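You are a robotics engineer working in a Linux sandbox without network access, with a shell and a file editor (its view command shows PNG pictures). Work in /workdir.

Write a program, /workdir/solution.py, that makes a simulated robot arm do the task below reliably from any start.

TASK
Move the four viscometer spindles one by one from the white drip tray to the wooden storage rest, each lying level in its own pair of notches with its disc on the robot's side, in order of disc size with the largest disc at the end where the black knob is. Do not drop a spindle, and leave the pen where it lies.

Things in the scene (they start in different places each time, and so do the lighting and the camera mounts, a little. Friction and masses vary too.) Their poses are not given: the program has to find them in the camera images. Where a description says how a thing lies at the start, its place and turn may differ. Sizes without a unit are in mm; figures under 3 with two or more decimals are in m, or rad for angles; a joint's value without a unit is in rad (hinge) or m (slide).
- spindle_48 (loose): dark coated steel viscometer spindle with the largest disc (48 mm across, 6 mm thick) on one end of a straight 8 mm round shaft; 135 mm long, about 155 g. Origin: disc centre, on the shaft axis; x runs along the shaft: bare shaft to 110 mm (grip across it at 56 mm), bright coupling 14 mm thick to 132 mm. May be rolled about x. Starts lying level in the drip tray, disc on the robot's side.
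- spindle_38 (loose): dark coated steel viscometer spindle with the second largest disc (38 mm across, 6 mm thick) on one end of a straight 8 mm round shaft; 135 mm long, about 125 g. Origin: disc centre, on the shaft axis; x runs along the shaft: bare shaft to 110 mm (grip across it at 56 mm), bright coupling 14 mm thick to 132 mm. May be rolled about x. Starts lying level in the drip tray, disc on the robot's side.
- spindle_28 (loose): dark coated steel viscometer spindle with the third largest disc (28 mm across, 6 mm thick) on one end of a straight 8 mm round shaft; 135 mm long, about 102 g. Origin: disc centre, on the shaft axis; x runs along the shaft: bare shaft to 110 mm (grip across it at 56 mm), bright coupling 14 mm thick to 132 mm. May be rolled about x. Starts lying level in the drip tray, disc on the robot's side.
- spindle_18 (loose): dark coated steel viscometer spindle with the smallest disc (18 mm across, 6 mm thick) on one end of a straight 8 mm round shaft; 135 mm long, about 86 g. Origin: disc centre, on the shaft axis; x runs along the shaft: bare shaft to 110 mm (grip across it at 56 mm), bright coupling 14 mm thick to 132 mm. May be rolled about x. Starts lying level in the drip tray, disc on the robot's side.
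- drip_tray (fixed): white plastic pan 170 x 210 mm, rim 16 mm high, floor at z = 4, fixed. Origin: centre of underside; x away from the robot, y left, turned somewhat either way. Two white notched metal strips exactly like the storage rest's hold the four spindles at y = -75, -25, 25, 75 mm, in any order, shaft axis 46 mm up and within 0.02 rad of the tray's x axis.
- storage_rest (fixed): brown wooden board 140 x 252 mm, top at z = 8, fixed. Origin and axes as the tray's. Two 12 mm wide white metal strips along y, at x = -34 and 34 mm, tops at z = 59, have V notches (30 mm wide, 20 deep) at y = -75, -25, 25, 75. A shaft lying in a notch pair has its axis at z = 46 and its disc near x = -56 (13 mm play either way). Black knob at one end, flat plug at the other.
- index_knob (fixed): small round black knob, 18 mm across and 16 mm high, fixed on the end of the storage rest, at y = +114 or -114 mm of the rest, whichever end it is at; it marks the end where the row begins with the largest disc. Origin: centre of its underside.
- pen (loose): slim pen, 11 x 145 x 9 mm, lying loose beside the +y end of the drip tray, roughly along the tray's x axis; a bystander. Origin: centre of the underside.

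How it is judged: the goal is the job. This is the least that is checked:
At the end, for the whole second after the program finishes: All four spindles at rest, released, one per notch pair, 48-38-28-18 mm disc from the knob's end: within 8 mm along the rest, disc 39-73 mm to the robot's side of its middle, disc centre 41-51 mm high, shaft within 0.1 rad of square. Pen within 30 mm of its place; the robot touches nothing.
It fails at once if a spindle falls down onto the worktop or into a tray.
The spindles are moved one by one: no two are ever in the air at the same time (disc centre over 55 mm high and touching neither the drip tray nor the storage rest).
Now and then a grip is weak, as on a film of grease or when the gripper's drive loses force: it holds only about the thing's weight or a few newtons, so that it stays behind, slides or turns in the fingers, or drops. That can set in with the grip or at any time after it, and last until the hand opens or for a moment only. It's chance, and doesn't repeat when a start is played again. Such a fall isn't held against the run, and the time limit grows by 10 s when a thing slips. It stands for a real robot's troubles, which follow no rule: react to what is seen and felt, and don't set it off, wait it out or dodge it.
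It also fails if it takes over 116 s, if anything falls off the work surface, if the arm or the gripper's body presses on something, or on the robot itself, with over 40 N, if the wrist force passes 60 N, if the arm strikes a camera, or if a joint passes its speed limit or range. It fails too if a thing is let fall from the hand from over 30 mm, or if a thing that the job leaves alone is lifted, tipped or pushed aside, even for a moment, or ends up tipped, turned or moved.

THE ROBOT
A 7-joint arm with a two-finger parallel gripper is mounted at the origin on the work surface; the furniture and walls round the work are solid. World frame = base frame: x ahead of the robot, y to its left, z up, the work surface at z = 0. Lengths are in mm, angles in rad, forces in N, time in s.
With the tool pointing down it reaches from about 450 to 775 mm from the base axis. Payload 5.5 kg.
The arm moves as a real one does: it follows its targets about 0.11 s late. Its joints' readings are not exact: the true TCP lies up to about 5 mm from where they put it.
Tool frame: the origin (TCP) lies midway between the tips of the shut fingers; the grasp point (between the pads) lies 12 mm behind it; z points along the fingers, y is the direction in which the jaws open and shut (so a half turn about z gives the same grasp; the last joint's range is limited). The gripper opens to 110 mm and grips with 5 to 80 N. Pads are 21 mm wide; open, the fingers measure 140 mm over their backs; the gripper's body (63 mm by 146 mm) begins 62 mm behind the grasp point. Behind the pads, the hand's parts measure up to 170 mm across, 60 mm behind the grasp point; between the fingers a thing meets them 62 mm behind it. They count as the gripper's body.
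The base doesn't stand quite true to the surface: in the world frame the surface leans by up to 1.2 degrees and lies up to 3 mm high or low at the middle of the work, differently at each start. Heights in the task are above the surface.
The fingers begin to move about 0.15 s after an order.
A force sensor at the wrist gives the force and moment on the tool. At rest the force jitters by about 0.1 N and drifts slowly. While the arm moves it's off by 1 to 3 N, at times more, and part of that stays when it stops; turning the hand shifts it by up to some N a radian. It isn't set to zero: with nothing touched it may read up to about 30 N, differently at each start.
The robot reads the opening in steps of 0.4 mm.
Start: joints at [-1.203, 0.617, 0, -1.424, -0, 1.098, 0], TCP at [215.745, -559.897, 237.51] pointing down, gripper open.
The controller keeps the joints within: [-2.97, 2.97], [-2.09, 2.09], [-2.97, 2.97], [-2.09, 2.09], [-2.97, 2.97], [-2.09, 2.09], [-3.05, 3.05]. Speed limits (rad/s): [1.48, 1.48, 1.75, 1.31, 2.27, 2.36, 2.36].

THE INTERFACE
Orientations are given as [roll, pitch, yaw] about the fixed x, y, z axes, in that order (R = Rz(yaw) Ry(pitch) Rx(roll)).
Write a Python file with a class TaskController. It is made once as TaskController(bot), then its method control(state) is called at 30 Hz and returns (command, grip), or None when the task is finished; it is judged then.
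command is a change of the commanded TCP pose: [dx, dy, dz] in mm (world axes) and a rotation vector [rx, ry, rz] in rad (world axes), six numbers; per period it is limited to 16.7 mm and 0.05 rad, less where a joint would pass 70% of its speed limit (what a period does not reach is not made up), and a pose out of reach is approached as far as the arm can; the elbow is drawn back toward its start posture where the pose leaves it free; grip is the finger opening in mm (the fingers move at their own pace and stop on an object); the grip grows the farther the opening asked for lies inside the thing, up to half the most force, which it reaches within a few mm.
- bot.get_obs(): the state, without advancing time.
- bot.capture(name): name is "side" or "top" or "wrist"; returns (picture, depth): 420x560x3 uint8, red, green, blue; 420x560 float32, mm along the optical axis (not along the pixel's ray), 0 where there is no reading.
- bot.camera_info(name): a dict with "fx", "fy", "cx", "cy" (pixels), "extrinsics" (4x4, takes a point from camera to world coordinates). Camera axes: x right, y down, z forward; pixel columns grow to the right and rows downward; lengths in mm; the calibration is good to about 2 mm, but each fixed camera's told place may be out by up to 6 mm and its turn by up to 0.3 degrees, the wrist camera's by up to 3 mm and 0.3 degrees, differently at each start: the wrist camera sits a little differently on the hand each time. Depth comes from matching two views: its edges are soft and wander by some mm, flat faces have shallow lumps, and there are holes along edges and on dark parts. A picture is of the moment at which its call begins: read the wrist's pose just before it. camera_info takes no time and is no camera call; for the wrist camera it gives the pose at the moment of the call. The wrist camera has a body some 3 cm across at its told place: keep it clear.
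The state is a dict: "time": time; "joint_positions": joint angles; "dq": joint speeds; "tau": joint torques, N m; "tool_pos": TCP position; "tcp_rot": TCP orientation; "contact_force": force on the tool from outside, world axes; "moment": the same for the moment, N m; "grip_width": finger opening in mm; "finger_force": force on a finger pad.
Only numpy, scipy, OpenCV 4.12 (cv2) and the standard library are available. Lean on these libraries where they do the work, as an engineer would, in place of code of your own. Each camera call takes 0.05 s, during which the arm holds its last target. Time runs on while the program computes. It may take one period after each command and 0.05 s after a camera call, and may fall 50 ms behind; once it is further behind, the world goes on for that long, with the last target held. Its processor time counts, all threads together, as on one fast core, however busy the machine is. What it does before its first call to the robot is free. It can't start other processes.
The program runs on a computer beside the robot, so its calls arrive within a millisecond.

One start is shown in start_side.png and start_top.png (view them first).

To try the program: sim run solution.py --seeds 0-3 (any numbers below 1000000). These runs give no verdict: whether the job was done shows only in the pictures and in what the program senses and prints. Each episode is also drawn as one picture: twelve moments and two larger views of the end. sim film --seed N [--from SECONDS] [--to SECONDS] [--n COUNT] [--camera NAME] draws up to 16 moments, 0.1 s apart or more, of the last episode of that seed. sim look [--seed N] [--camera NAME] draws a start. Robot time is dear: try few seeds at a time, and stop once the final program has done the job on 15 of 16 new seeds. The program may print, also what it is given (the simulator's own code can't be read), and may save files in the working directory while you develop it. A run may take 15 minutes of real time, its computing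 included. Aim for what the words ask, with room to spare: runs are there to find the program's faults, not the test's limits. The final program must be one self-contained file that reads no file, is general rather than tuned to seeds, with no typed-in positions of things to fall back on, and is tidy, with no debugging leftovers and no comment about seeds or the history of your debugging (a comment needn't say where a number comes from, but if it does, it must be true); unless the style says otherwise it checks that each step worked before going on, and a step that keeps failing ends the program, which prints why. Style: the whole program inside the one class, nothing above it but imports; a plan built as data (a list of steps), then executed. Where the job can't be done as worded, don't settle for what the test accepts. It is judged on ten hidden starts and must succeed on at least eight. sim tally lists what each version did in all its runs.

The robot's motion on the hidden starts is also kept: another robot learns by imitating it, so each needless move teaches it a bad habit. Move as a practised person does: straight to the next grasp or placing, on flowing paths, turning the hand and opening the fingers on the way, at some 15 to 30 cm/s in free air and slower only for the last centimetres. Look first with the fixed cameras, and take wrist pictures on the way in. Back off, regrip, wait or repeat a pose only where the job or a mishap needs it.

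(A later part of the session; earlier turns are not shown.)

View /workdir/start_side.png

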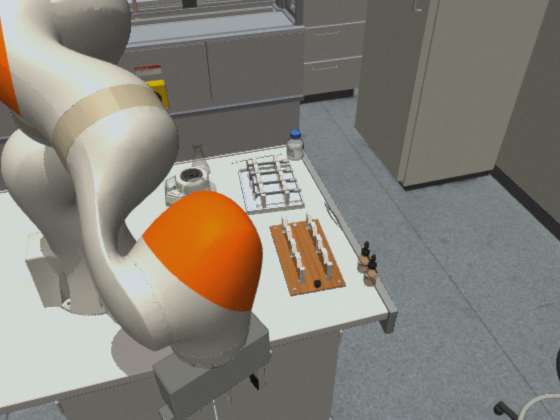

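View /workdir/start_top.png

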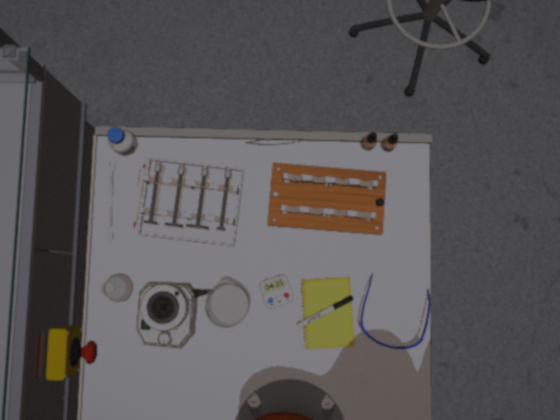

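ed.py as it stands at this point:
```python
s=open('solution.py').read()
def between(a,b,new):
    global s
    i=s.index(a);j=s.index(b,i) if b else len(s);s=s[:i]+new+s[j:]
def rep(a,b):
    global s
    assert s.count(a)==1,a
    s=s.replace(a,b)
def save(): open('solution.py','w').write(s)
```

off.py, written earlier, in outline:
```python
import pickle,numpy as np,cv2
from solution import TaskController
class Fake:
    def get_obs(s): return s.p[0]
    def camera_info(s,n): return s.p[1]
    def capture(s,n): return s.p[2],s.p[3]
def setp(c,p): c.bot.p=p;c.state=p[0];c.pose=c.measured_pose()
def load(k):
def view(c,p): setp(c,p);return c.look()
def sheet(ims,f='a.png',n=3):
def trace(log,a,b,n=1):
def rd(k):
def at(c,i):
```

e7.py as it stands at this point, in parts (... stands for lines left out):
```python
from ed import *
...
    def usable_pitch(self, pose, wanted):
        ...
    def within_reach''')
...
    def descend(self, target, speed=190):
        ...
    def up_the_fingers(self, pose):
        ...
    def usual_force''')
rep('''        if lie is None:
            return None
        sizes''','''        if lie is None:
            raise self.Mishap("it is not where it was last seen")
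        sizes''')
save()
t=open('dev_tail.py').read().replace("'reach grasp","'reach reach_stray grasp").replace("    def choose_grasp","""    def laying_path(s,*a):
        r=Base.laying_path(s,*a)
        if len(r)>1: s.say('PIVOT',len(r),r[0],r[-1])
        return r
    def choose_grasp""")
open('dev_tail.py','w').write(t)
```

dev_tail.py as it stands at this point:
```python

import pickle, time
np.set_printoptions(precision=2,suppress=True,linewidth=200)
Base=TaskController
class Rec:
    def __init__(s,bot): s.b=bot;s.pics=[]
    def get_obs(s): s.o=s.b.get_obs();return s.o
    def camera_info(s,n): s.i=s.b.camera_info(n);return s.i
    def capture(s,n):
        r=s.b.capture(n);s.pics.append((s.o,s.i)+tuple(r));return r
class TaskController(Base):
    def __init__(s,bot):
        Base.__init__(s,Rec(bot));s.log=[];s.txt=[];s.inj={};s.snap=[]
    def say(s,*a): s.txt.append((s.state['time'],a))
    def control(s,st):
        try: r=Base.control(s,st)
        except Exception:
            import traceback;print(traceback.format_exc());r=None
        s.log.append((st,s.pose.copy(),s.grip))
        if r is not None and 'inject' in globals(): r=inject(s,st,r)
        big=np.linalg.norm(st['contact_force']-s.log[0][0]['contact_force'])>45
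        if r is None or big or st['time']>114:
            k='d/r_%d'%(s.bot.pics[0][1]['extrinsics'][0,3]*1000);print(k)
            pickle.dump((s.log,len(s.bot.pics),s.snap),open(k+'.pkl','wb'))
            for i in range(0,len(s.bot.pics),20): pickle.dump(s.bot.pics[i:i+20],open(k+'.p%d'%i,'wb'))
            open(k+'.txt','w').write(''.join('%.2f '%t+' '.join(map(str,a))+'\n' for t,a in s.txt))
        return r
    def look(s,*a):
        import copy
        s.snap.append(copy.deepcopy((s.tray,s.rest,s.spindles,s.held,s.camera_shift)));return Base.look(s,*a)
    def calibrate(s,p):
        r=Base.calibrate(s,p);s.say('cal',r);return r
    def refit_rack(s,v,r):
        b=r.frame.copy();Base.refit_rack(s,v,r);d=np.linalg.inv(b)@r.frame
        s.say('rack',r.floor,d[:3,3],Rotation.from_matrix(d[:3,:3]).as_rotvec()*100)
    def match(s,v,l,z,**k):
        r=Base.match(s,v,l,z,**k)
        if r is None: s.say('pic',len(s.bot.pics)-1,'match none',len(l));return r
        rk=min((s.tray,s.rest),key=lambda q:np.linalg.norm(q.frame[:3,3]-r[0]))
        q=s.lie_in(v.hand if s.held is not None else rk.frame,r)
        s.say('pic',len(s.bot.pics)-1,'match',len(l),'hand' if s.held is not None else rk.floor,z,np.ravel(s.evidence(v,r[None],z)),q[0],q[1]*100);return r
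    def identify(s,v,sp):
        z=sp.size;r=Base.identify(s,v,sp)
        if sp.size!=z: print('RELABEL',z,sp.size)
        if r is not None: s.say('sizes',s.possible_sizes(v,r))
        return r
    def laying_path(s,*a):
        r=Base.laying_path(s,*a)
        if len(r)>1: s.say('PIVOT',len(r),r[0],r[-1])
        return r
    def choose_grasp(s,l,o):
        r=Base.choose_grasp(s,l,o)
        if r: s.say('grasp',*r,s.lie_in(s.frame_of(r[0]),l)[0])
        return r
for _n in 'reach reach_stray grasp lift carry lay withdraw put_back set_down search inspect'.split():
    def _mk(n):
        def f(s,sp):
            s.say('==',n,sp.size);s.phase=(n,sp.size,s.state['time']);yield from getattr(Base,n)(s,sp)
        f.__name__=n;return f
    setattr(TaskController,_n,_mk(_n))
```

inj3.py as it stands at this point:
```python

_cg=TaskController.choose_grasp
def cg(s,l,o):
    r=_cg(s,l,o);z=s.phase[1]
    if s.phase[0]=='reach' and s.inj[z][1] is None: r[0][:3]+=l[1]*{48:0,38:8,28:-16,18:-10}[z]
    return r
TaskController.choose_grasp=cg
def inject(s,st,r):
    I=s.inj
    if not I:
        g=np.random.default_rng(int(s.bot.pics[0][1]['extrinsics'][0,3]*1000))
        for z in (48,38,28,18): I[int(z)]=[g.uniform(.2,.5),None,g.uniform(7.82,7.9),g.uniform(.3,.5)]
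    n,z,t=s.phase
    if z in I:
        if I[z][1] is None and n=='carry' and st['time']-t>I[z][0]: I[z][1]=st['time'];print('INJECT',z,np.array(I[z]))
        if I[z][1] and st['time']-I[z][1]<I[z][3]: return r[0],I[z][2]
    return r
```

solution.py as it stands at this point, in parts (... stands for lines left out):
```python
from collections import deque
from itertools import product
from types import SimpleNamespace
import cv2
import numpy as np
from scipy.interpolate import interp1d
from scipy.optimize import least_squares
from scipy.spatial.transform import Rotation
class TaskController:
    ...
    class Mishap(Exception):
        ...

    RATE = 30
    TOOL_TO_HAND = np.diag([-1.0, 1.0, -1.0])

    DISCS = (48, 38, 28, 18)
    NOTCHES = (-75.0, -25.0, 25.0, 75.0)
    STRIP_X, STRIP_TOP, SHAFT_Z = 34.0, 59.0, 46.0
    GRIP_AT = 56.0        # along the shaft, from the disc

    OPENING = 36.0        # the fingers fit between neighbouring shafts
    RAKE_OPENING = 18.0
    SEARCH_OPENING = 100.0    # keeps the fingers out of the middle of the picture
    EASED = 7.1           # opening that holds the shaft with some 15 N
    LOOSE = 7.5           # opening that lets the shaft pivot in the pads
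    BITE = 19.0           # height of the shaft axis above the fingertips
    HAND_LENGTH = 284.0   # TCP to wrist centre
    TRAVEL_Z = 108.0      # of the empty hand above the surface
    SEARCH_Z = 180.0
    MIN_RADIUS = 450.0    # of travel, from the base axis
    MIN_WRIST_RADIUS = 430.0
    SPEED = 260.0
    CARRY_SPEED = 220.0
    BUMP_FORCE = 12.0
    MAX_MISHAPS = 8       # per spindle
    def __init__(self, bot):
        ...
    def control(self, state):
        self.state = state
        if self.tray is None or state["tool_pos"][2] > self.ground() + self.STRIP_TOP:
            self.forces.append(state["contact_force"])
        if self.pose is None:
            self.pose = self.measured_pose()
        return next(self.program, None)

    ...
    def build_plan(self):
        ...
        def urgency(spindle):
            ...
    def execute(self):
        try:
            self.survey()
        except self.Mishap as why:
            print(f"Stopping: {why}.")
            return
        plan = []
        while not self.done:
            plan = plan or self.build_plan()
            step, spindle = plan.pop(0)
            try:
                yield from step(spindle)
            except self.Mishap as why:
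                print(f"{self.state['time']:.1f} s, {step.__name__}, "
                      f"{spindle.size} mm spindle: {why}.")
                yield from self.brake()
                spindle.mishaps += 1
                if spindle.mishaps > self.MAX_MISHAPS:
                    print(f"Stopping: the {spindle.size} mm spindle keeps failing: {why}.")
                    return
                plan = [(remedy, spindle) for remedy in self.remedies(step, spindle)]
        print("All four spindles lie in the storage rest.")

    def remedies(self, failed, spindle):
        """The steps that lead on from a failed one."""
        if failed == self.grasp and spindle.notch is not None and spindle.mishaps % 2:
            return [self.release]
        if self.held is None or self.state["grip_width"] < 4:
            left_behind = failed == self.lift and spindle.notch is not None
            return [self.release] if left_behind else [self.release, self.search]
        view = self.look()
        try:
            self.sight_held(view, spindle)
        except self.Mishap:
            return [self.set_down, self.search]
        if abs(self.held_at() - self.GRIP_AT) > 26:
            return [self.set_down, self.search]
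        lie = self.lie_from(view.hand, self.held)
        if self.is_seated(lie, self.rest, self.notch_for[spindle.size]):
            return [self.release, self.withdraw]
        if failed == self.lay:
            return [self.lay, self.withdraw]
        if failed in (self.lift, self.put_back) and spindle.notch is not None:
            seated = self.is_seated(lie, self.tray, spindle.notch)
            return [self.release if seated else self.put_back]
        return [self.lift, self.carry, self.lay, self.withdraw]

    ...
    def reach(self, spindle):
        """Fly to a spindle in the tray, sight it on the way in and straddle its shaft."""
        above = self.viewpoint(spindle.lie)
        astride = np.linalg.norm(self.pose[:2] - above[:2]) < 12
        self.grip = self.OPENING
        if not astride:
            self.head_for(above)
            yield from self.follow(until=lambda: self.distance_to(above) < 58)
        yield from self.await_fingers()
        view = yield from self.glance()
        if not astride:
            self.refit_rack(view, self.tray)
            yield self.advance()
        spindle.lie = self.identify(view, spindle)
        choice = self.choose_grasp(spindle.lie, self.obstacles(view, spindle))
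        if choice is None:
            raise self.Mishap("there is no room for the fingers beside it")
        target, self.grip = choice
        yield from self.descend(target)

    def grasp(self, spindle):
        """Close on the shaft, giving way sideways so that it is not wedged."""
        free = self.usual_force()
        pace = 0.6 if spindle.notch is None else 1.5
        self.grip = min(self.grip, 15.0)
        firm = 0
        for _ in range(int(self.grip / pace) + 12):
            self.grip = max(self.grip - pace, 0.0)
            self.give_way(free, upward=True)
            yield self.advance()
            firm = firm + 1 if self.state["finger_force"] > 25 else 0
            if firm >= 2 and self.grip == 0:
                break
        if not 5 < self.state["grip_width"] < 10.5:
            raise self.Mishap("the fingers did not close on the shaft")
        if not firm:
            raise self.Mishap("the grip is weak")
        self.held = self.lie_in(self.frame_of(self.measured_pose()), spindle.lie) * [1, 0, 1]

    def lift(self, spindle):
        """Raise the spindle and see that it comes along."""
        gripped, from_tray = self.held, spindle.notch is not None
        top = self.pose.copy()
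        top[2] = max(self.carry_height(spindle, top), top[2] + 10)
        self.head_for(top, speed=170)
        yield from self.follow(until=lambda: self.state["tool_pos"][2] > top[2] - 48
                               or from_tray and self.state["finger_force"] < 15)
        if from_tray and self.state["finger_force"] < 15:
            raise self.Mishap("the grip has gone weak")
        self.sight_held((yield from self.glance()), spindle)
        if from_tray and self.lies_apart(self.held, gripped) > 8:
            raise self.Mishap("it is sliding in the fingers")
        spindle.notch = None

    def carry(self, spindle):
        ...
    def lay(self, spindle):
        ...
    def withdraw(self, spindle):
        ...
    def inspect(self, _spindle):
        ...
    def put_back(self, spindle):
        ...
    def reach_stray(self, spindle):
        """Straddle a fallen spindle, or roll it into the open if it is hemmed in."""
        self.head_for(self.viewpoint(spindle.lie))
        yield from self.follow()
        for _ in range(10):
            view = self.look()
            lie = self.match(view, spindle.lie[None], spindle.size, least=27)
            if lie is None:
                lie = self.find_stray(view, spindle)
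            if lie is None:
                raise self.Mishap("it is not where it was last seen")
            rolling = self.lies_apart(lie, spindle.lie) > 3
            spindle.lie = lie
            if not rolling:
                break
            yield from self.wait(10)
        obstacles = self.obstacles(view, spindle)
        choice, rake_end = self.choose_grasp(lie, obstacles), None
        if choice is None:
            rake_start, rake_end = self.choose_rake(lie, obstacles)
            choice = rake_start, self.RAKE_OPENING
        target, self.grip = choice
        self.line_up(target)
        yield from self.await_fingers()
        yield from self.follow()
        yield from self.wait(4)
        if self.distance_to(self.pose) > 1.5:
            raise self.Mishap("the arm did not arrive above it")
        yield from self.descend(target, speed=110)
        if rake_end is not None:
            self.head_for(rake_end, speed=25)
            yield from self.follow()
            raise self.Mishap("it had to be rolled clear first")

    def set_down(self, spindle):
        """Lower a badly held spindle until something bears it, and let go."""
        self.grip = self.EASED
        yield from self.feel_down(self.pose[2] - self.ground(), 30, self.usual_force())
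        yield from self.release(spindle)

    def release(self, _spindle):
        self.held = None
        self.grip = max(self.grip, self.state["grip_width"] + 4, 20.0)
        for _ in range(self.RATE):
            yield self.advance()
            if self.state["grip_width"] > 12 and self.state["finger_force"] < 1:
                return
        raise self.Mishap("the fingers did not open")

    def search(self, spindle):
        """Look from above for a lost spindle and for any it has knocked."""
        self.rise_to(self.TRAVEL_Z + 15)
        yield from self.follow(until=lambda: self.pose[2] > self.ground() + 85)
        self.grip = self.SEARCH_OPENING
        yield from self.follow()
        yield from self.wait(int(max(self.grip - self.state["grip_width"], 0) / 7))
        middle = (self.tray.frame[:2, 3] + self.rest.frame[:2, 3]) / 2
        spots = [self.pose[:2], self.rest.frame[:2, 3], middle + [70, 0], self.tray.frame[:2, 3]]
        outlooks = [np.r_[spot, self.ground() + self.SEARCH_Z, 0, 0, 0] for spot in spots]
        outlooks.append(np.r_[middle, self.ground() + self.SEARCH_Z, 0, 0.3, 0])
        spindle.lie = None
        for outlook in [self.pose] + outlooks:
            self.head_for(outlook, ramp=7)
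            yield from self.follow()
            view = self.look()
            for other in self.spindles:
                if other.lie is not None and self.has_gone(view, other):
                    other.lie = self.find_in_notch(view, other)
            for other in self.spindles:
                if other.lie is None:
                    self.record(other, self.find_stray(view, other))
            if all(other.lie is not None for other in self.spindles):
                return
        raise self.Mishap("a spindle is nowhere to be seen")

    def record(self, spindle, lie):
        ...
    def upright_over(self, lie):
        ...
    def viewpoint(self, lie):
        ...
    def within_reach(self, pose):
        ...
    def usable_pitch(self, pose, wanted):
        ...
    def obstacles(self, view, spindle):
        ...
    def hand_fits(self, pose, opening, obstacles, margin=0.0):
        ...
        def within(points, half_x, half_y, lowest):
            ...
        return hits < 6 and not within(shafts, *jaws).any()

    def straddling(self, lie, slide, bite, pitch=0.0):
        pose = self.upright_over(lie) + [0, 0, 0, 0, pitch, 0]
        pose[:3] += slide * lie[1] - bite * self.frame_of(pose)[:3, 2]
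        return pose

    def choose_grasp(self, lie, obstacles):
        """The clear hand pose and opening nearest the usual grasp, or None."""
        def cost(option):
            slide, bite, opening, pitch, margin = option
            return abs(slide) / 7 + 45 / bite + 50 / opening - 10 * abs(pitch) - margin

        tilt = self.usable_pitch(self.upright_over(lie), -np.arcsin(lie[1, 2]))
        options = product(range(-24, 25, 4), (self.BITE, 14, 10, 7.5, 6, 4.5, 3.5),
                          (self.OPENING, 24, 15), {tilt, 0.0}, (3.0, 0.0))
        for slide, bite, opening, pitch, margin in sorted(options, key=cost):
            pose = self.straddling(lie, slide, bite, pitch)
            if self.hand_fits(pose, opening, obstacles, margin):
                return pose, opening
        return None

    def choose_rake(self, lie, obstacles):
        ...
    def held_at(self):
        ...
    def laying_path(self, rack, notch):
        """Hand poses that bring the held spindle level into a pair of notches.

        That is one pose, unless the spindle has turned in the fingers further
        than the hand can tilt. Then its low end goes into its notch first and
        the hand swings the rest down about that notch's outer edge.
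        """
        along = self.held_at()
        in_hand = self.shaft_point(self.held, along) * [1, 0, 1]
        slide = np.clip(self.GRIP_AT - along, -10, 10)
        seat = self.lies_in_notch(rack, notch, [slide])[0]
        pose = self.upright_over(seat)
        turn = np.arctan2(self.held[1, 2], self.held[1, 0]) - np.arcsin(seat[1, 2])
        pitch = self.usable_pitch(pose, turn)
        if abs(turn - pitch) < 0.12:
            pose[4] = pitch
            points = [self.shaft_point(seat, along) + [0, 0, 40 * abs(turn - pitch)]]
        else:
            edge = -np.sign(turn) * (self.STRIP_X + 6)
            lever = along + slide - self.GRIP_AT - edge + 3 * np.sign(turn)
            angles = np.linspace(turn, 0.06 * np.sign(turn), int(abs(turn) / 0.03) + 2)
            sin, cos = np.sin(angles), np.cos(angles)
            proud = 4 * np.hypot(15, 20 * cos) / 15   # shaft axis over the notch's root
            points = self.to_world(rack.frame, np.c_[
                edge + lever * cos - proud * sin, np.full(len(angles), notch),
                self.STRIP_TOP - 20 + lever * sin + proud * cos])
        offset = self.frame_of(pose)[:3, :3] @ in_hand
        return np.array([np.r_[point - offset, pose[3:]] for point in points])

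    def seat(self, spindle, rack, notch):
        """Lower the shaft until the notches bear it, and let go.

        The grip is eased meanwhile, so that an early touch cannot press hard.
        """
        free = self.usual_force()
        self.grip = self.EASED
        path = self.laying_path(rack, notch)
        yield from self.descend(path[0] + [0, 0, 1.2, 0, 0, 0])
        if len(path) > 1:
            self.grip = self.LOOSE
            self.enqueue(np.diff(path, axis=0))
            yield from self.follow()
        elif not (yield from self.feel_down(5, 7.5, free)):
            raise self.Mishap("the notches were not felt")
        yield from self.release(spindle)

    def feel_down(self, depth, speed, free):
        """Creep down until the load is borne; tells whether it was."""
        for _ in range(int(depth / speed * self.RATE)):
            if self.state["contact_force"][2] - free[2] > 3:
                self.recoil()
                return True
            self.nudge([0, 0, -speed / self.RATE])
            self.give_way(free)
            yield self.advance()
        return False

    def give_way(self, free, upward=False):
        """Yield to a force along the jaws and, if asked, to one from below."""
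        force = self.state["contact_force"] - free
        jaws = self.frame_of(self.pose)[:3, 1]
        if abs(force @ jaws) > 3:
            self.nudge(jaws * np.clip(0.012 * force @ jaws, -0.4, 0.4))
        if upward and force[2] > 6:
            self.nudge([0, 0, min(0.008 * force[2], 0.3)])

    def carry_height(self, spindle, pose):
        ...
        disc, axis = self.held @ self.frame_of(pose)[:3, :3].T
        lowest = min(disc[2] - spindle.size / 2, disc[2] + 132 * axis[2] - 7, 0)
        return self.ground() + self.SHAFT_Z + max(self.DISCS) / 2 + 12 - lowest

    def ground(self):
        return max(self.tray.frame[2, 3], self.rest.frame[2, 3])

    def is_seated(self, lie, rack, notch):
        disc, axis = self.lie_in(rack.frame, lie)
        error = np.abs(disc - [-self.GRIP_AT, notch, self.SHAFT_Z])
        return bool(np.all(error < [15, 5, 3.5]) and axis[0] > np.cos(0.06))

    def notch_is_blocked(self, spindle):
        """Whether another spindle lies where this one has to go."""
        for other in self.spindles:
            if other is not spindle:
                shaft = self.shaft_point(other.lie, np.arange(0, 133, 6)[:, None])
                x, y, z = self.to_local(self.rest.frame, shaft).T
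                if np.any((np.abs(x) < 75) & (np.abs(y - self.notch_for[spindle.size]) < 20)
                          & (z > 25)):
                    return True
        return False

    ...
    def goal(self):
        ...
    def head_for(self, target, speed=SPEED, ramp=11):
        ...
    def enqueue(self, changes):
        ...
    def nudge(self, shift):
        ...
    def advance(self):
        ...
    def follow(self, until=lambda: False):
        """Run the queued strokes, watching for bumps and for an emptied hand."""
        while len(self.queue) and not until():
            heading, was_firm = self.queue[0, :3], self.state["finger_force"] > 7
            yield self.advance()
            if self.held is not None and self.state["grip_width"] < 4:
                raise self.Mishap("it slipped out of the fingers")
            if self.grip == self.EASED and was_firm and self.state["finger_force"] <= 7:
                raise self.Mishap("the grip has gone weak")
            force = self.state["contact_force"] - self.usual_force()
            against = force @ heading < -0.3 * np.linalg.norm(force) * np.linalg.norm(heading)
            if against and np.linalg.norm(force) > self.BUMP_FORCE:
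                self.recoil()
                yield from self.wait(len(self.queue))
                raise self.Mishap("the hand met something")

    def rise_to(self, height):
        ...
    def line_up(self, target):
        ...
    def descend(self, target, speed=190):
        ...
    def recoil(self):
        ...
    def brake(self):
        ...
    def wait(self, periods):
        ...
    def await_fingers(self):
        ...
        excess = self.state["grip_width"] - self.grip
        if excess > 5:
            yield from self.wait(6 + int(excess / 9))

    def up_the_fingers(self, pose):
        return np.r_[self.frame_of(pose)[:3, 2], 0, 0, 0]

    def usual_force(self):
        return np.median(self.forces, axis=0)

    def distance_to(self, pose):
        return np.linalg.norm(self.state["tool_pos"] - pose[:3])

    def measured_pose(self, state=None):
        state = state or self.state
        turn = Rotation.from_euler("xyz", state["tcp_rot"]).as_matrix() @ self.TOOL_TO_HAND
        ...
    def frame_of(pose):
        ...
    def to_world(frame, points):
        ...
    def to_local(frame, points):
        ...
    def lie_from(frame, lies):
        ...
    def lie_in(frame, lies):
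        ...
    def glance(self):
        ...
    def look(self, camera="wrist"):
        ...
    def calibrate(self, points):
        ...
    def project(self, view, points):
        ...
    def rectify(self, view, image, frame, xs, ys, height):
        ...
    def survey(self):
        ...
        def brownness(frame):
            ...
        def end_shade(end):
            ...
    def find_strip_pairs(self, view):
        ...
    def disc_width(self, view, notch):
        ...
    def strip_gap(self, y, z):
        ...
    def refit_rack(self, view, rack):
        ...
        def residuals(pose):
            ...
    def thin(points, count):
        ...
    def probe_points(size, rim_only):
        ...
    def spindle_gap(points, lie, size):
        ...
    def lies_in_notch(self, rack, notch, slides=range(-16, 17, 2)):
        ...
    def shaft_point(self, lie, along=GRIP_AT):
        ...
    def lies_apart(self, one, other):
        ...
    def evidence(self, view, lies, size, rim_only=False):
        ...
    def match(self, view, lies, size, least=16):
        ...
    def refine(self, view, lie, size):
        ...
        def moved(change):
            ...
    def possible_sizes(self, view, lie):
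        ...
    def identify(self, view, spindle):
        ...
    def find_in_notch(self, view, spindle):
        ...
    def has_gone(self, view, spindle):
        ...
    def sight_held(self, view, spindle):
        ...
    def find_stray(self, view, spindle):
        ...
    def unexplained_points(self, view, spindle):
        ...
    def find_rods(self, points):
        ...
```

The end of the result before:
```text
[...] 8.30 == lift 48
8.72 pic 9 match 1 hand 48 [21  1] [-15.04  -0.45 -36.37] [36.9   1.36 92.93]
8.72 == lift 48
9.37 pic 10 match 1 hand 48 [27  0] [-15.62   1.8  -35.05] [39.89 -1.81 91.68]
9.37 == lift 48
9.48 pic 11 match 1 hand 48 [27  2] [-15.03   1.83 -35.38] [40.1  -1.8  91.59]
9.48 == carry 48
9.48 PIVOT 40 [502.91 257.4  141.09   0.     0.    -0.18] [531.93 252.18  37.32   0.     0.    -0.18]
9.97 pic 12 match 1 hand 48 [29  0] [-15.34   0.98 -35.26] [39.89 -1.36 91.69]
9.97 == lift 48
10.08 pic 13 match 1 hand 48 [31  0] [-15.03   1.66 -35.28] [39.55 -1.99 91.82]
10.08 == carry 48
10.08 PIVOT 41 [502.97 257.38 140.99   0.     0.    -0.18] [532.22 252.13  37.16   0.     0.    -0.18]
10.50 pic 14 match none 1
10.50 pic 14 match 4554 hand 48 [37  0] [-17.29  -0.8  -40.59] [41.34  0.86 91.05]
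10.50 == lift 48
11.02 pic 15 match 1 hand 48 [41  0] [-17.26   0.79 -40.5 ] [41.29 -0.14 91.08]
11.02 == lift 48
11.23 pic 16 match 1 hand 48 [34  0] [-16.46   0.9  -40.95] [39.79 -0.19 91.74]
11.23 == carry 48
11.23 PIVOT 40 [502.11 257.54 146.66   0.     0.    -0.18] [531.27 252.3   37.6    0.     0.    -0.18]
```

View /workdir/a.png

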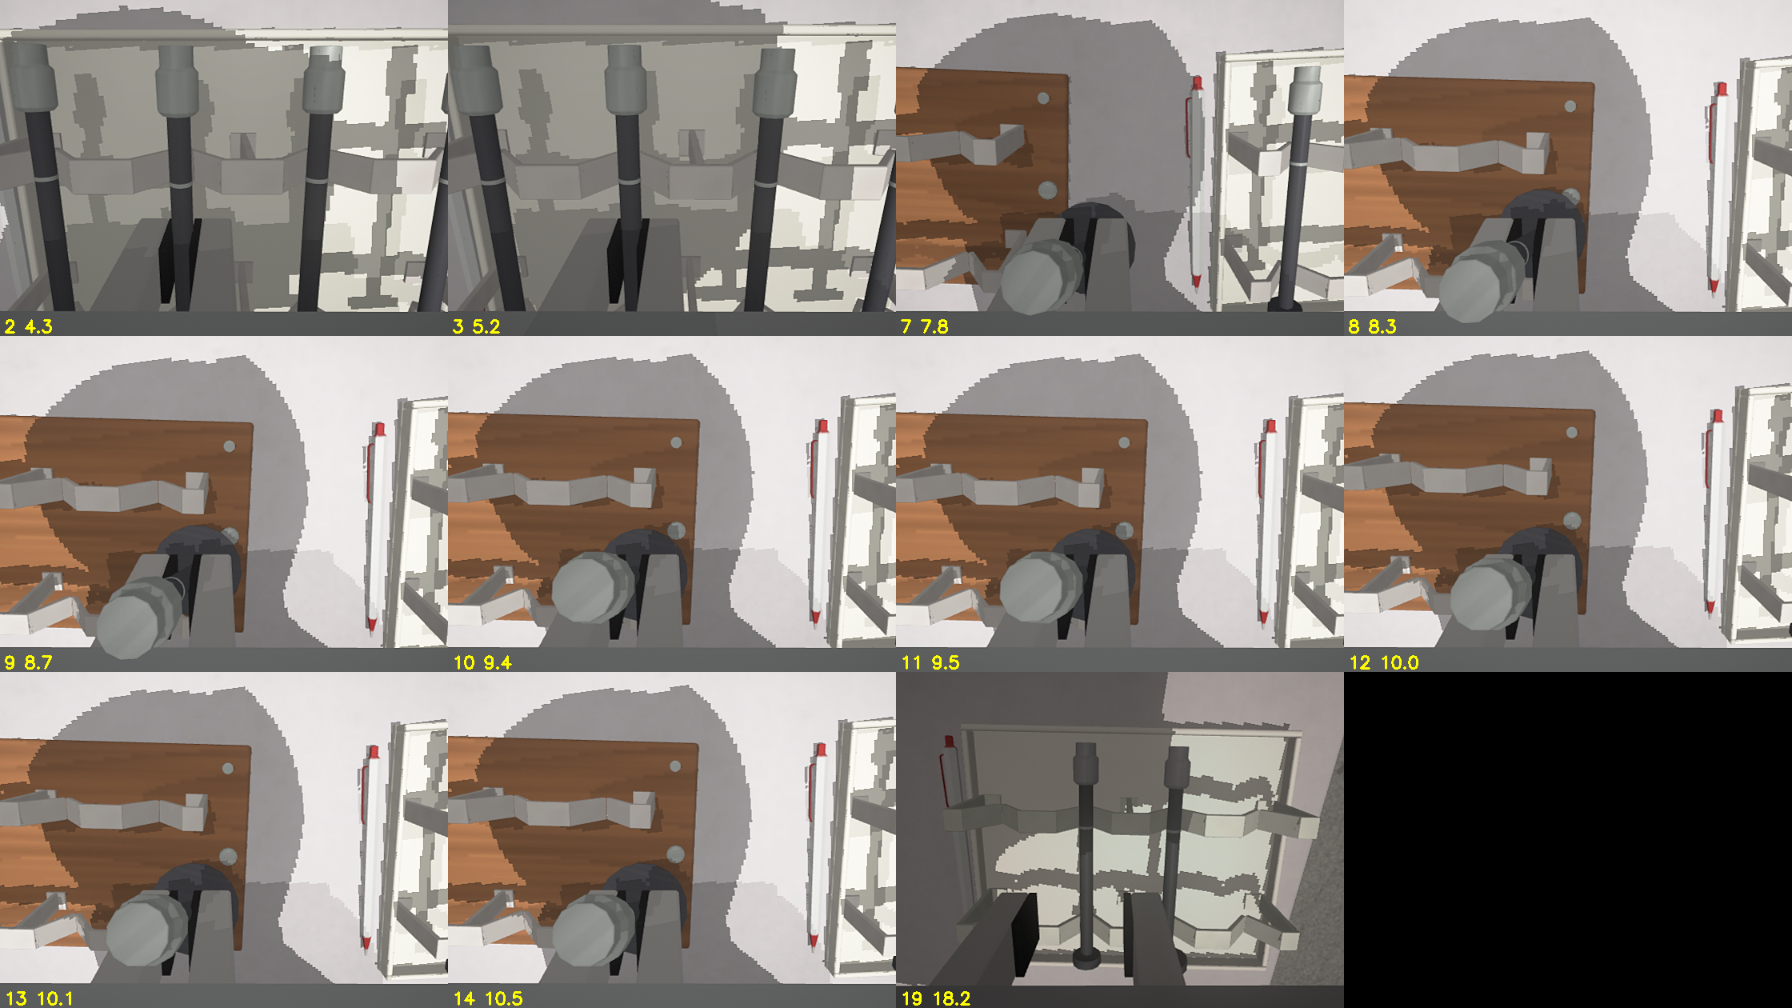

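```bash
cd /workdir; cat > e8.py <<'E'
from ed import *
rep('''    GRIP_AT = 56.0        # along the shaft, from the disc
''','''    GRIP_AT = 56.0        # along the shaft, from the disc
    # The pads span GRIP_AT, but sit this far toward each spindle's balance point.
    BALANCE = {48: -8, 38: -8, 28: 0, 18: 8}
''')
rep('''def choose_grasp(self, lie, obstacles):''','''def choose_grasp(self, spindle, obstacles):''')
rep("            return abs(slide) / 7 + 45 / bite + 50 / opening - 10 * abs(pitch) - margin\n\n","""            return (abs(slide - self.BALANCE[spindle.size]) / 7 + 45 / bite + 50 / opening
                    - 10 * abs(pitch) - margin)

        lie = spindle.lie
""")
rep("self.choose_grasp(spindle.lie,","self.choose_grasp(spindle,")
rep("self.choose_grasp(lie,","self.choose_grasp(spindle,")
rep("        slide = np.clip(self.GRIP_AT - along, -10, 10)\n","""        # An off-centre grip is offset in the notches to keep the fingers off the strips.
        slide = np.interp(self.GRIP_AT - along, [-19, -9, 9, 19], [-10, 0, 0, 10])
""")
rep('''        if self.tray is None or state["tool_pos"][2] > self.ground() + self.STRIP_TOP:
''','''        if not self.forces or self.in_free_air():
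''')
rep('''    def usual_force''','''    def in_free_air(self):
        height = self.state["tool_pos"][2] - self.ground()
        if self.held is None and height > self.TRAVEL_Z - 10:
            return True
        return height > self.STRIP_TOP and np.linalg.norm(self.load()) < 7

    def load(self):
        """Force on the hand beyond what the sensor reads in free air."""
        return self.state["contact_force"] - np.median(self.forces, axis=0)

    def usual_force''')
between("    def usual_force","    def distance_to","")
s_=__import__('ed')
s_.s=s_.s.replace("        free = self.usual_force()\n","")
rep("self.give_way(free, upward=True)","self.give_way(upward=True)")
rep("self.give_way(free)","self.give_way()")
rep("def give_way(self, free, upward","def give_way(self, upward")
rep('force = self.state["contact_force"] - free','force = self.load()')
rep('force = self.state["contact_force"] - self.usual_force()','force = self.load()')
rep('self.state["contact_force"][2] - free[2]','self.load()[2]')
rep("depth, speed, free)","depth, speed)");rep("5, 7.5, free)","5, 7.5)");rep("30, self.usual_force())","25)")
rep('''            heading, was_firm = self.queue[0, :3], self.state["finger_force"] > 7
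''','''            heading, was_firm = self.queue[0, :3], self.grip_is_firm()
''')
rep('''if self.grip == self.EASED and was_firm and self.state["finger_force"] <= 7:''','''if self.held is not None and was_firm and not self.grip_is_firm():''')
rep('''    def in_free_air''','''    def grip_is_firm(self):
        """Whether the pads press about as hard as they were asked to."""
        least = {self.LOOSE: 0, self.EASED: 7}.get(self.grip, 13)
        return self.state["finger_force"] >= least

    def in_free_air''')
rep('''top[2] - 48
                               or from_tray and self.state["finger_force"] < 15)
        if from_tray and self.state["finger_force"] < 15:
            raise self.Mishap("the grip has gone weak")
''','''top[2] - 48)
''')
rep("if from_tray and self.lies_apart(self.held, gripped) > 8:","if from_tray and (self.lies_apart(self.held, gripped) > 8 or not self.grip_is_firm()):")
between("    def release(","    def search",'''    def release(self, _spindle):
        self.held = None
        clear = max(self.state["grip_width"] + 2, 12.0)
        if self.grip > 12:
            return
        self.grip = max(clear + 3, 20.0)
        for _ in range(self.RATE):
            yield self.advance()
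            if self.state["grip_width"] > clear:
                return
        raise self.Mishap("the fingers did not open")

    def back_off(self, spindle):
        """Ease a caught spindle away from what it presses on, or back the way it came."""
        away = self.load()[:2]
        if np.linalg.norm(away) < 6:
            away = self.shaft_point(spindle.lie)[:2] - self.pose[:2]
        away = 16 * away / max(np.linalg.norm(away), 6)
        self.head_for(self.pose + np.r_[away, 0, 0, 0, 0], speed=15, ramp=5)
        for _ in range(len(self.queue)):
            if np.linalg.norm(self.load()) > 6:
                self.nudge(np.clip(self.load() * [0.02, 0.02, 0.008], -0.7, 0.7))
            yield self.advance()

''')
rep('''        return [self.lift, self.carry, self.lay, self.withdraw]
''','''        caught = isinstance(why, self.Bump) or np.linalg.norm(self.load()) > 8
        return [self.back_off] * int(caught) + [self.lift, self.carry, self.lay, self.withdraw]
''')
rep("def remedies(self, failed, spindle)","def remedies(self, failed, why, spindle)")
rep("self.remedies(step, spindle)","self.remedies(step, why, spindle)")
rep('self.Mishap("the hand met something")','self.Bump("the hand met something")')
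rep('''    RATE = 30
''','''    class Bump(Mishap):
        """The hand, or what it holds, ran into something."""

    RATE = 30
''')
between("    def is_seated","    def notch_is_blocked",'''    def is_seated(self, lie, rack, notch, nearly=False):
        """Whether a spindle lies in a pair of notches, or nearly enough to settle there."""
        disc, axis = self.lie_in(rack.frame, lie)
        error = np.abs(disc - [-self.GRIP_AT, notch, self.SHAFT_Z])
        height, angle = (7, 0.12) if nearly else (3.5, 0.06)
        return bool(np.all(error < [14.5, 5, height]) and axis[0] > np.cos(angle))

''')
rep("if self.is_seated(lie, self.rest, self.notch_for[spindle.size]):","if self.is_seated(lie, self.rest, self.notch_for[spindle.size], nearly=True):")
rep("self.is_seated(lie, self.tray, spindle.notch)","self.is_seated(lie, self.tray, spindle.notch, nearly=True)")
save()
t=open('dev_tail.py').read().replace("s.frame_of(r[0]),l)","s.frame_of(r[0]),l.lie)").replace("set_down search","set_down back_off search")
t=t.replace("or big or","or (big and not hasattr(s,'bg') and not setattr(s,'bg',1)) or")
open('dev_tail.py','w').write(t)
t=open('inj3.py').read();t=t[t.index('def inject'):].replace("7.82,7.9","7.86,7.96");open('inj3.py','w').write('\n'+t)
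E
python3 e8.py; grep -n "free" solution.py; rm d/r_*; cat solution.py dev_tail.py inj3.py > dev.py && sim run dev.py --seeds 13-15; grep -h -B2 -A3 -E "== lay" d/r_*.txt | grep -E "pic|PIV"| cut -c1-130; grep -h " grasp \[" d/r_*.txt
```

```text
66:        self.forces = deque(maxlen=25)    # recent readings in free air
78:        if not self.forces or self.in_free_air():
643:    def in_free_air(self):
650:        """Force on the hand beyond what the sensor reads in free air."""
seed 13: ran (38.63 s, 0.18 s of it while the program computed)
  peaks (forces smoothed over 0.04 s; joint_speed as a share of its limit): {'wrist_N': 35.71, 'joint_speed': 0.56}
  printed:
    INJECT 48 [0.36 4.53 7.92 0.37]
    4.8 s, carry, 48 mm spindle: the grip has gone weak.
    7.7 s, lay, 48 mm spindle: the hand met something.
    8.6 s, lay, 48 mm spindle: the hand met something.
    9.4 s, lay, 48 mm spindle: the hand met something.
    10.3 s, lay, 48 mm spindle: the hand met something.
    11.2 s, lay, 48 mm spindle: the hand met something.
    INJECT 38 [ 0.21 17.2   7.91  0.37]
    17.4 s, carry, 38 mm spindle: the grip has gone weak.
    18.5 s, carry, 38 mm spindle: the grip has gone weak.
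    INJECT 28 [ 0.5  26.5   7.92  0.32]
    26.8 s, carry, 28 mm spindle: the grip has gone weak.
    INJECT 18 [ 0.43 33.43  7.87  0.43]
    33.6 s, carry, 18 mm spindle: the grip has gone weak.
    All four spindles lie in the storage rest.
    d/r_343834
seed 14: stopped at 116.01 s: out of time (116.01 s, 3.09 s of it while the program computed)
  peaks (forces smoothed over 0.04 s; joint_speed as a share of its limit): {'wrist_N': 41.36, 'joint_speed': 0.7}
  printed:
    INJECT 48 [0.29 4.1  7.87 0.48]
    4.8 s, carry, 48 mm spindle: the hand met something.
    7.0 s, carry, 48 mm spindle: it cannot be seen in the fingers.
    23.8 s, lift, 48 mm spindle: it cannot be seen in the fingers.
    33.9 s, grasp, 48 mm spindle: the grip is weak.
    44.6 s, lay, 48 mm spindle: the hand met something.
    45.2 s, lay, 48 mm spindle: the hand met something.
    45.9 s, lay, 48 mm spindle: the hand met something.
    INJECT 38 [ 0.29 51.02  7.93  0.49]
    51.7 s, carry, 38 mm spindle: it cannot be seen in the fingers.
    57.9 s, reach_stray, 38 mm spindle: the arm did not arrive above it.
    65.7 s, lay, 38 mm spindle: the hand met something.
    66.0 s, lay, 38 mm spindle: the grip has gone weak.
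    67.7 s, lay, 38 mm spindle: the notches were not felt.
    INJECT 28 [ 0.4  72.29  7.95  0.43]
    72.5 s, carry, 28 mm spindle: the grip has gone weak.
    INJECT 18 [ 0.5  84.89  7.94  0.47]
    85.1 s, carry, 18 mm spindle: the grip has gone weak.
    d/r_291379
    93.8 s, reach_stray, 18 mm spindle: it had to be rolled clear first.
    101.7 s, reach_stray, 18 mm spindle: it had to be rolled clear first.
    d/r_291379
    d/r_291379
    d/r_291379
    d/r_291379
    d/r_291379
    d/r_291379
    d/r_291379
    d/r_291379
    d/r_291379
    d/r_291379
seed 15: ran (77.56 s, 1.21 s of it while the program computed)
  peaks (forces smoothed over 0.04 s; joint_speed as a share of its limit): {'wrist_N': 9.07, 'joint_speed': 0.56}
  printed:
    INJECT 48 [0.35 5.48 7.94 0.37]
    5.7 s, carry, 48 mm spindle: the grip has gone weak.
    RELABEL 38 28
    INJECT 28 [ 0.3  18.35  7.88  0.43]
    19.1 s, carry, 28 mm spindle: it has sagged in the fingers.
    RELABEL 38 18
    INJECT 18 [ 0.26 25.77  7.88  0.32]
    30.1 s, reach, 38 mm spindle: its disc is not one of those still to move.
    36.7 s, search, 38 mm spindle: a spindle is nowhere to be seen.
    42.3 s, search, 38 mm spindle: a spindle is nowhere to be seen.
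    47.9 s, search, 38 mm spindle: a spindle is nowhere to be seen.
    53.4 s, search, 38 mm spindle: a spindle is nowhere to be seen.
    59.0 s, search, 38 mm spindle: a spindle is nowhere to be seen.
    64.6 s, search, 38 mm spindle: a spindle is nowhere to be seen.
    70.2 s, search, 38 mm spindle: a spindle is nowhere to be seen.
    75.8 s, search, 38 mm spindle: a spindle is nowhere to be seen.
    Stopping: the 38 mm spindle keeps failing: a spindle is nowhere to be seen.
    d/r_302820
seed 13 drawn, picture: /workdir/pics/film_32_13.png
seed 14 drawn, picture: /workdir/pics/film_32_14.png
seed 15 drawn, picture: /workdir/pics/film_32_15.png
3 run
43.97 pic 28 match 1 hand 48 [20  1] [-22.91   0.19 -22.29] [47.36 -0.87 88.07]
44.05 PIVOT 37 [467.77 221.71  53.99   0.     0.     0.07] [489.27 222.99  30.81   0.     0.     0.07]
44.85 pic 29 match 1 hand 48 [24  0] [-26.11   0.64 -17.58] [52.24 -0.62 85.27]
44.85 PIVOT 35 [471.74 221.97  51.7    0.     0.     0.07] [491.57 223.15  29.16   0.     0.     0.07]
45.50 pic 30 match 1 hand 48 [24  1] [-25.04  -1.23 -13.23] [54.73  1.69 83.68]
45.50 PIVOT 34 [472.03 221.98  49.88   0.     0.     0.07] [490.41 223.07  28.73   0.     0.     0.07]
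46.15 pic 31 match none 1
46.15 pic 31 match none 4554
64.81 pic 47 match 1 hand 38 [25  0] [-47.05   0.94  17.87] [99.99 -0.6   1.08]
65.96 pic 48 match 1 hand 38 [24  0] [-46.71   1.27  24.89] [99.87 -2.21 -4.59]
66.44 pic 49 match 1 hand 38 [23  0] [-46.61   0.3   25.51] [99.94 -0.74 -3.24]
67.92 pic 50 match 1 hand 38 [24  0] [-46.88   0.3   29.25] [99.95 -0.39 -3.24]
68.54 pic 51 match 17 8.0 38 [34  0] [-56.36  24.53  45.87] [100.     0.19  -0.01]
79.69 pic 60 match 1 hand 28 [25  0] [-39.62   0.29  19.83] [100.    -0.1   -0.84]
81.41 pic 61 match 17 8.0 28 [40  0] [-47.96 -24.9   45.99] [100.    -0.22  -0.19]
112.66 pic 81 match 1 hand 18 [18  0] [-79.23   0.12   4.84] [100.     0.07  -0.64]
115.37 pic 82 match 17 8.0 18 [31  0] [-66.73 -75.49  46.02] [100.     0.59  -0.18]
12.48 pic 9 match 1 hand 48 [24  0] [-47.33   0.55   9.85] [100.    -0.14  -0.07]
14.30 pic 10 match 17 8.0 48 [39  0] [-56.57 -74.68  45.5 ] [100.    -0.21  -0.03]
20.50 pic 18 match 1 hand 28 [22  0] [-51.72   0.41  -7.1 ] [92.13 -0.05 38.87]
22.32 pic 19 match 17 8.0 28 [42  0] [-56.11  25.16  45.72] [100.    -0.17  -0.01]
26.83 pic 24 match 1 hand 18 [20  0] [-63.31   0.36  18.45] [100.    -0.07   0.31]
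28.48 pic 25 match 17 8.0 18 [31  0] [-56.49  74.79  45.66] [100.    -0.07  -0.23]
6.68 pic 8 match 1 hand 48 [27  0] [-31.42  -0.09 -27.39] [66.08  0.43 75.05]
6.77 PIVOT 30 [515.13 257.45  60.69   0.     0.    -0.16] [531.42 254.79  37.19   0.     0.    -0.16]
7.97 pic 9 match 1 hand 48 [24  0] [-34.9    0.38 -24.27] [72.18  0.05 69.21]
7.97 PIVOT 27 [517.93 257.    58.81   0.     0.    -0.16] [531.76 254.74  37.11   0.     0.    -0.16]
8.82 pic 10 match 1 hand 48 [24  0] [-34.65  -0.2  -24.45] [72.05  0.4  69.34]
8.82 PIVOT 27 [517.7  257.04  58.97   0.     0.    -0.16] [531.56 254.77  37.27   0.     0.    -0.16]
9.67 pic 11 match 1 hand 48 [24  0] [-34.78   0.1  -24.35] [72.12  0.21 69.27]
9.67 PIVOT 27 [517.82 257.02  58.88   0.     0.    -0.16] [531.65 254.76  37.19   0.     0.    -0.16]
10.55 pic 12 match 1 hand 48 [25  0] [-34.62  -0.04 -24.64] [71.94  0.23 69.46]
10.55 PIVOT 27 [517.68 257.04  59.13   0.     0.    -0.16] [531.62 254.76  37.32   0.     0.    -0.16]
11.43 pic 13 match 1 hand 48 [24  0] [-35.    -0.16 -24.19] [72.28  0.44 69.1 ]
11.43 PIVOT 27 [518.02 256.98  58.75   0.     0.    -0.16] [531.8  254.73  37.09   0.     0.    -0.16]
13.42 pic 14 match 17 8.0 48 [39  0] [-53.47  75.74  46.02] [100.    -0.09   0.11]
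20.20 pic 23 match 1 hand 38 [26  0] [-40.37   0.31 -15.89] [84.35  0.08 53.71]
22.38 pic 24 match 17 8.0 38 [43  0] [-56.11  25.3   46.12] [100.    -0.11   0.09]
28.50 pic 31 match 1 hand 28 [21  0] [-55.43  -0.45  18.86] [100.     0.46   0.01]
30.18 pic 32 match 17 8.0 28 [32  0] [-56.9  -24.77  45.98] [100.    -0.08  -0.04]
34.58 pic 38 match 1 hand 18 [20  0] [-63.67   0.31  19.44] [100.    -0.15  -0.5 ]
36.27 pic 39 match 17 8.0 18 [30  0] [-56.08 -74.67  46.21] [100.    -0.23  -0.31]
2.08 grasp [ 485.61 -247.14   27.7     0.     -0.01    0.11] 36.0 [-48.   0.  19.]
20.00 grasp [443.91 -27.22  38.7    0.    -0.5    2.4 ] 36.0 [-23.47  -0.   -22.87]
30.40 grasp [443.19 -27.36  33.1    0.    -0.5    2.41] 36.0 [-23.47   0.   -22.87]
36.43 grasp [440.55 -31.76  39.04   0.    -0.5    2.9 ] 36.0 [-23.33  -0.03 -22.95]
49.07 grasp [472.9  -97.21  26.61   0.    -0.01   0.11] 36.0 [-48.  -0.  19.]
56.98 grasp [519.45  39.82  20.     0.    -0.43   1.31] 36.0 [-48.   0.  19.]
59.64 grasp [519.55  39.94  19.95   0.    -0.43   1.32] 36.0 [-48.   0.  19.]
70.24 grasp [ 487.18 -196.62   27.64    0.     -0.01    0.11] 36.0 [-56.   0.  19.]
75.51 grasp [481.56 -96.22  34.45   0.     0.23   0.11] 36.0 [-40.  -0.  19.]
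82.74 grasp [ 490.28 -145.96   27.18    0.     -0.01    0.11] 36.0 [-64.  -0.  19.]
108.50 grasp [510.35 -10.     1.94   0.     0.     0.32] 15 [-79.99   0.     5.44]
3.37 grasp [511.58 135.69  26.91   0.     0.    -0.14] 36.0 [-48.   0.  19.]
7.75 grasp [544.64  20.3    5.84   0.     0.14   0.09] 36.0 [-48.   0.  10.]
16.37 grasp [535.   233.94  28.94   0.     0.01  -0.15] 36.0 [-56.  -0.  19.]
23.82 grasp [535.37 183.09  27.97   0.     0.01  -0.15] 36.0 [-64.  -0.  19.]
2.45 grasp [ 472.39 -115.93   25.2     0.      0.01   -0.08] 36.0 [-48.   0.  19.]
15.32 grasp [ 468.76 -165.74   25.64    0.      0.01   -0.08] 36.0 [-48.  -0.  19.]
24.28 grasp [ 471.73 -216.47   25.32    0.      0.01   -0.07] 36.0 [-56.   0.  19.]
31.32 grasp [494.   -67.41  25.67   0.     0.01  -0.07] 36.0 [-64.   0.  19.]
```

```bash
cd /workdir; grep -B2 sizes d/r_302820.txt; cat > t5.py <<'E'
from off import *
import re
c,log,pics=load(302820);print([(s.size,s.notch) for s in c.spindles])
setp(c,pics[0]);v=c.look('top');print([c.disc_width(v,n) for n in c.NOTCHES])
r=c.rectify(v,v.picture,c.tray.frame,np.arange(105,-105,-.5),np.arange(140,-140,-.5),50).astype('u1')
cl=v.points[(v.points[:,0]>580)&(v.points[:,0]<720)]
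for y in range(-300,450,50):
    q=cl[(abs(cl[:,1]-y)<25)];i=q[:,2].argmax();print(q[i],end=' ')
ims=[r]
for i in map(int,re.findall(r'pic (\d+) match 17 4.0 18',open('d/r_302820.txt').read())[:4]):
    v=at(c,i);c.refit_rack(v,c.tray);ims.append(lab(pics,i))
    for n in c.NOTCHES:
        l=c.match(v,c.lies_in_notch(c.tray,n),18)
        if l is not None: print(i,n,c.possible_sizes(v,l),*[np.ravel(c.evidence(v,l[None],q,True)) for q in c.DISCS])
sheet(ims)
E
python3 t5.py
```

View /workdir/a.png

```text
3.28 rack 4.0 [ 4.3  -3.68 -4.39] [-0.43  0.44 -0.83]
3.37 pic 1 match 17 4.0 18 [54  0] [-53.09 -75.19  45.68] [100.     0.32  -0.08]
3.37 sizes [48, 38, 28]
--
16.28 rack 4.0 [0.27 0.94 0.51] [ 0.18 -0.03 -0.25]
16.37 pic 11 match 17 4.0 18 [47  0] [-52.72  24.5   45.88] [100.     0.49  -0.35]
16.37 sizes [28]
--
23.73 rack 4.0 [-0.18 -0.52 -0.1 ] [-0.13 -0.22  0.32]
23.82 pic 20 match 17 4.0 18 [51  0] [-52.51 -25.19  45.98] [100.     0.24  -0.59]
23.82 sizes [28, 18]
[(48, -75.0), (38, 25.0), (28, -25.0), (18, 75.0)]
[np.float64(43.333333333333336), np.float64(24.666666666666668), np.float64(35.0), np.float64(14.666666666666666)]
[ 643.86 -285.61    4.87] [ 581.11 -250.41    6.42] [ 628.   -196.62   79.92] [ 632.17 -156.95   82.4 ] [581.38 -88.14  14.4 ] [586.4  -27.05  15.15] [585.37  -0.82  10.96] [592.2   32.06  12.3 ] [581.91 124.88  34.53] [583.51 131.42  58.19] [589.25 176.77  54.33] [591.18 231.93  58.53] [602.02 276.63  61.18] [595.16 368.98 577.28] [616.07 393.64 580.91] 1 -75.0 [48, 38, 28] [0 1] [3 0] [5 0] [14  0]
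1 -25.0 [28] [0 7] [0 7] [5 0] [0 0]
11 -25.0 [28] [0 6] [0 7] [7 0] [7 0]
11 25.0 [28] [0 5] [0 3] [7 0] [7 0]
11 75.0 [18] [0 7] [0 7] [0 4] [0 0]
20 -25.0 [28, 18] [0 4] [0 5] [1 0] [8 0]
26 75.0 [] [0 6] [0 6] [0 7] [1 4]
```

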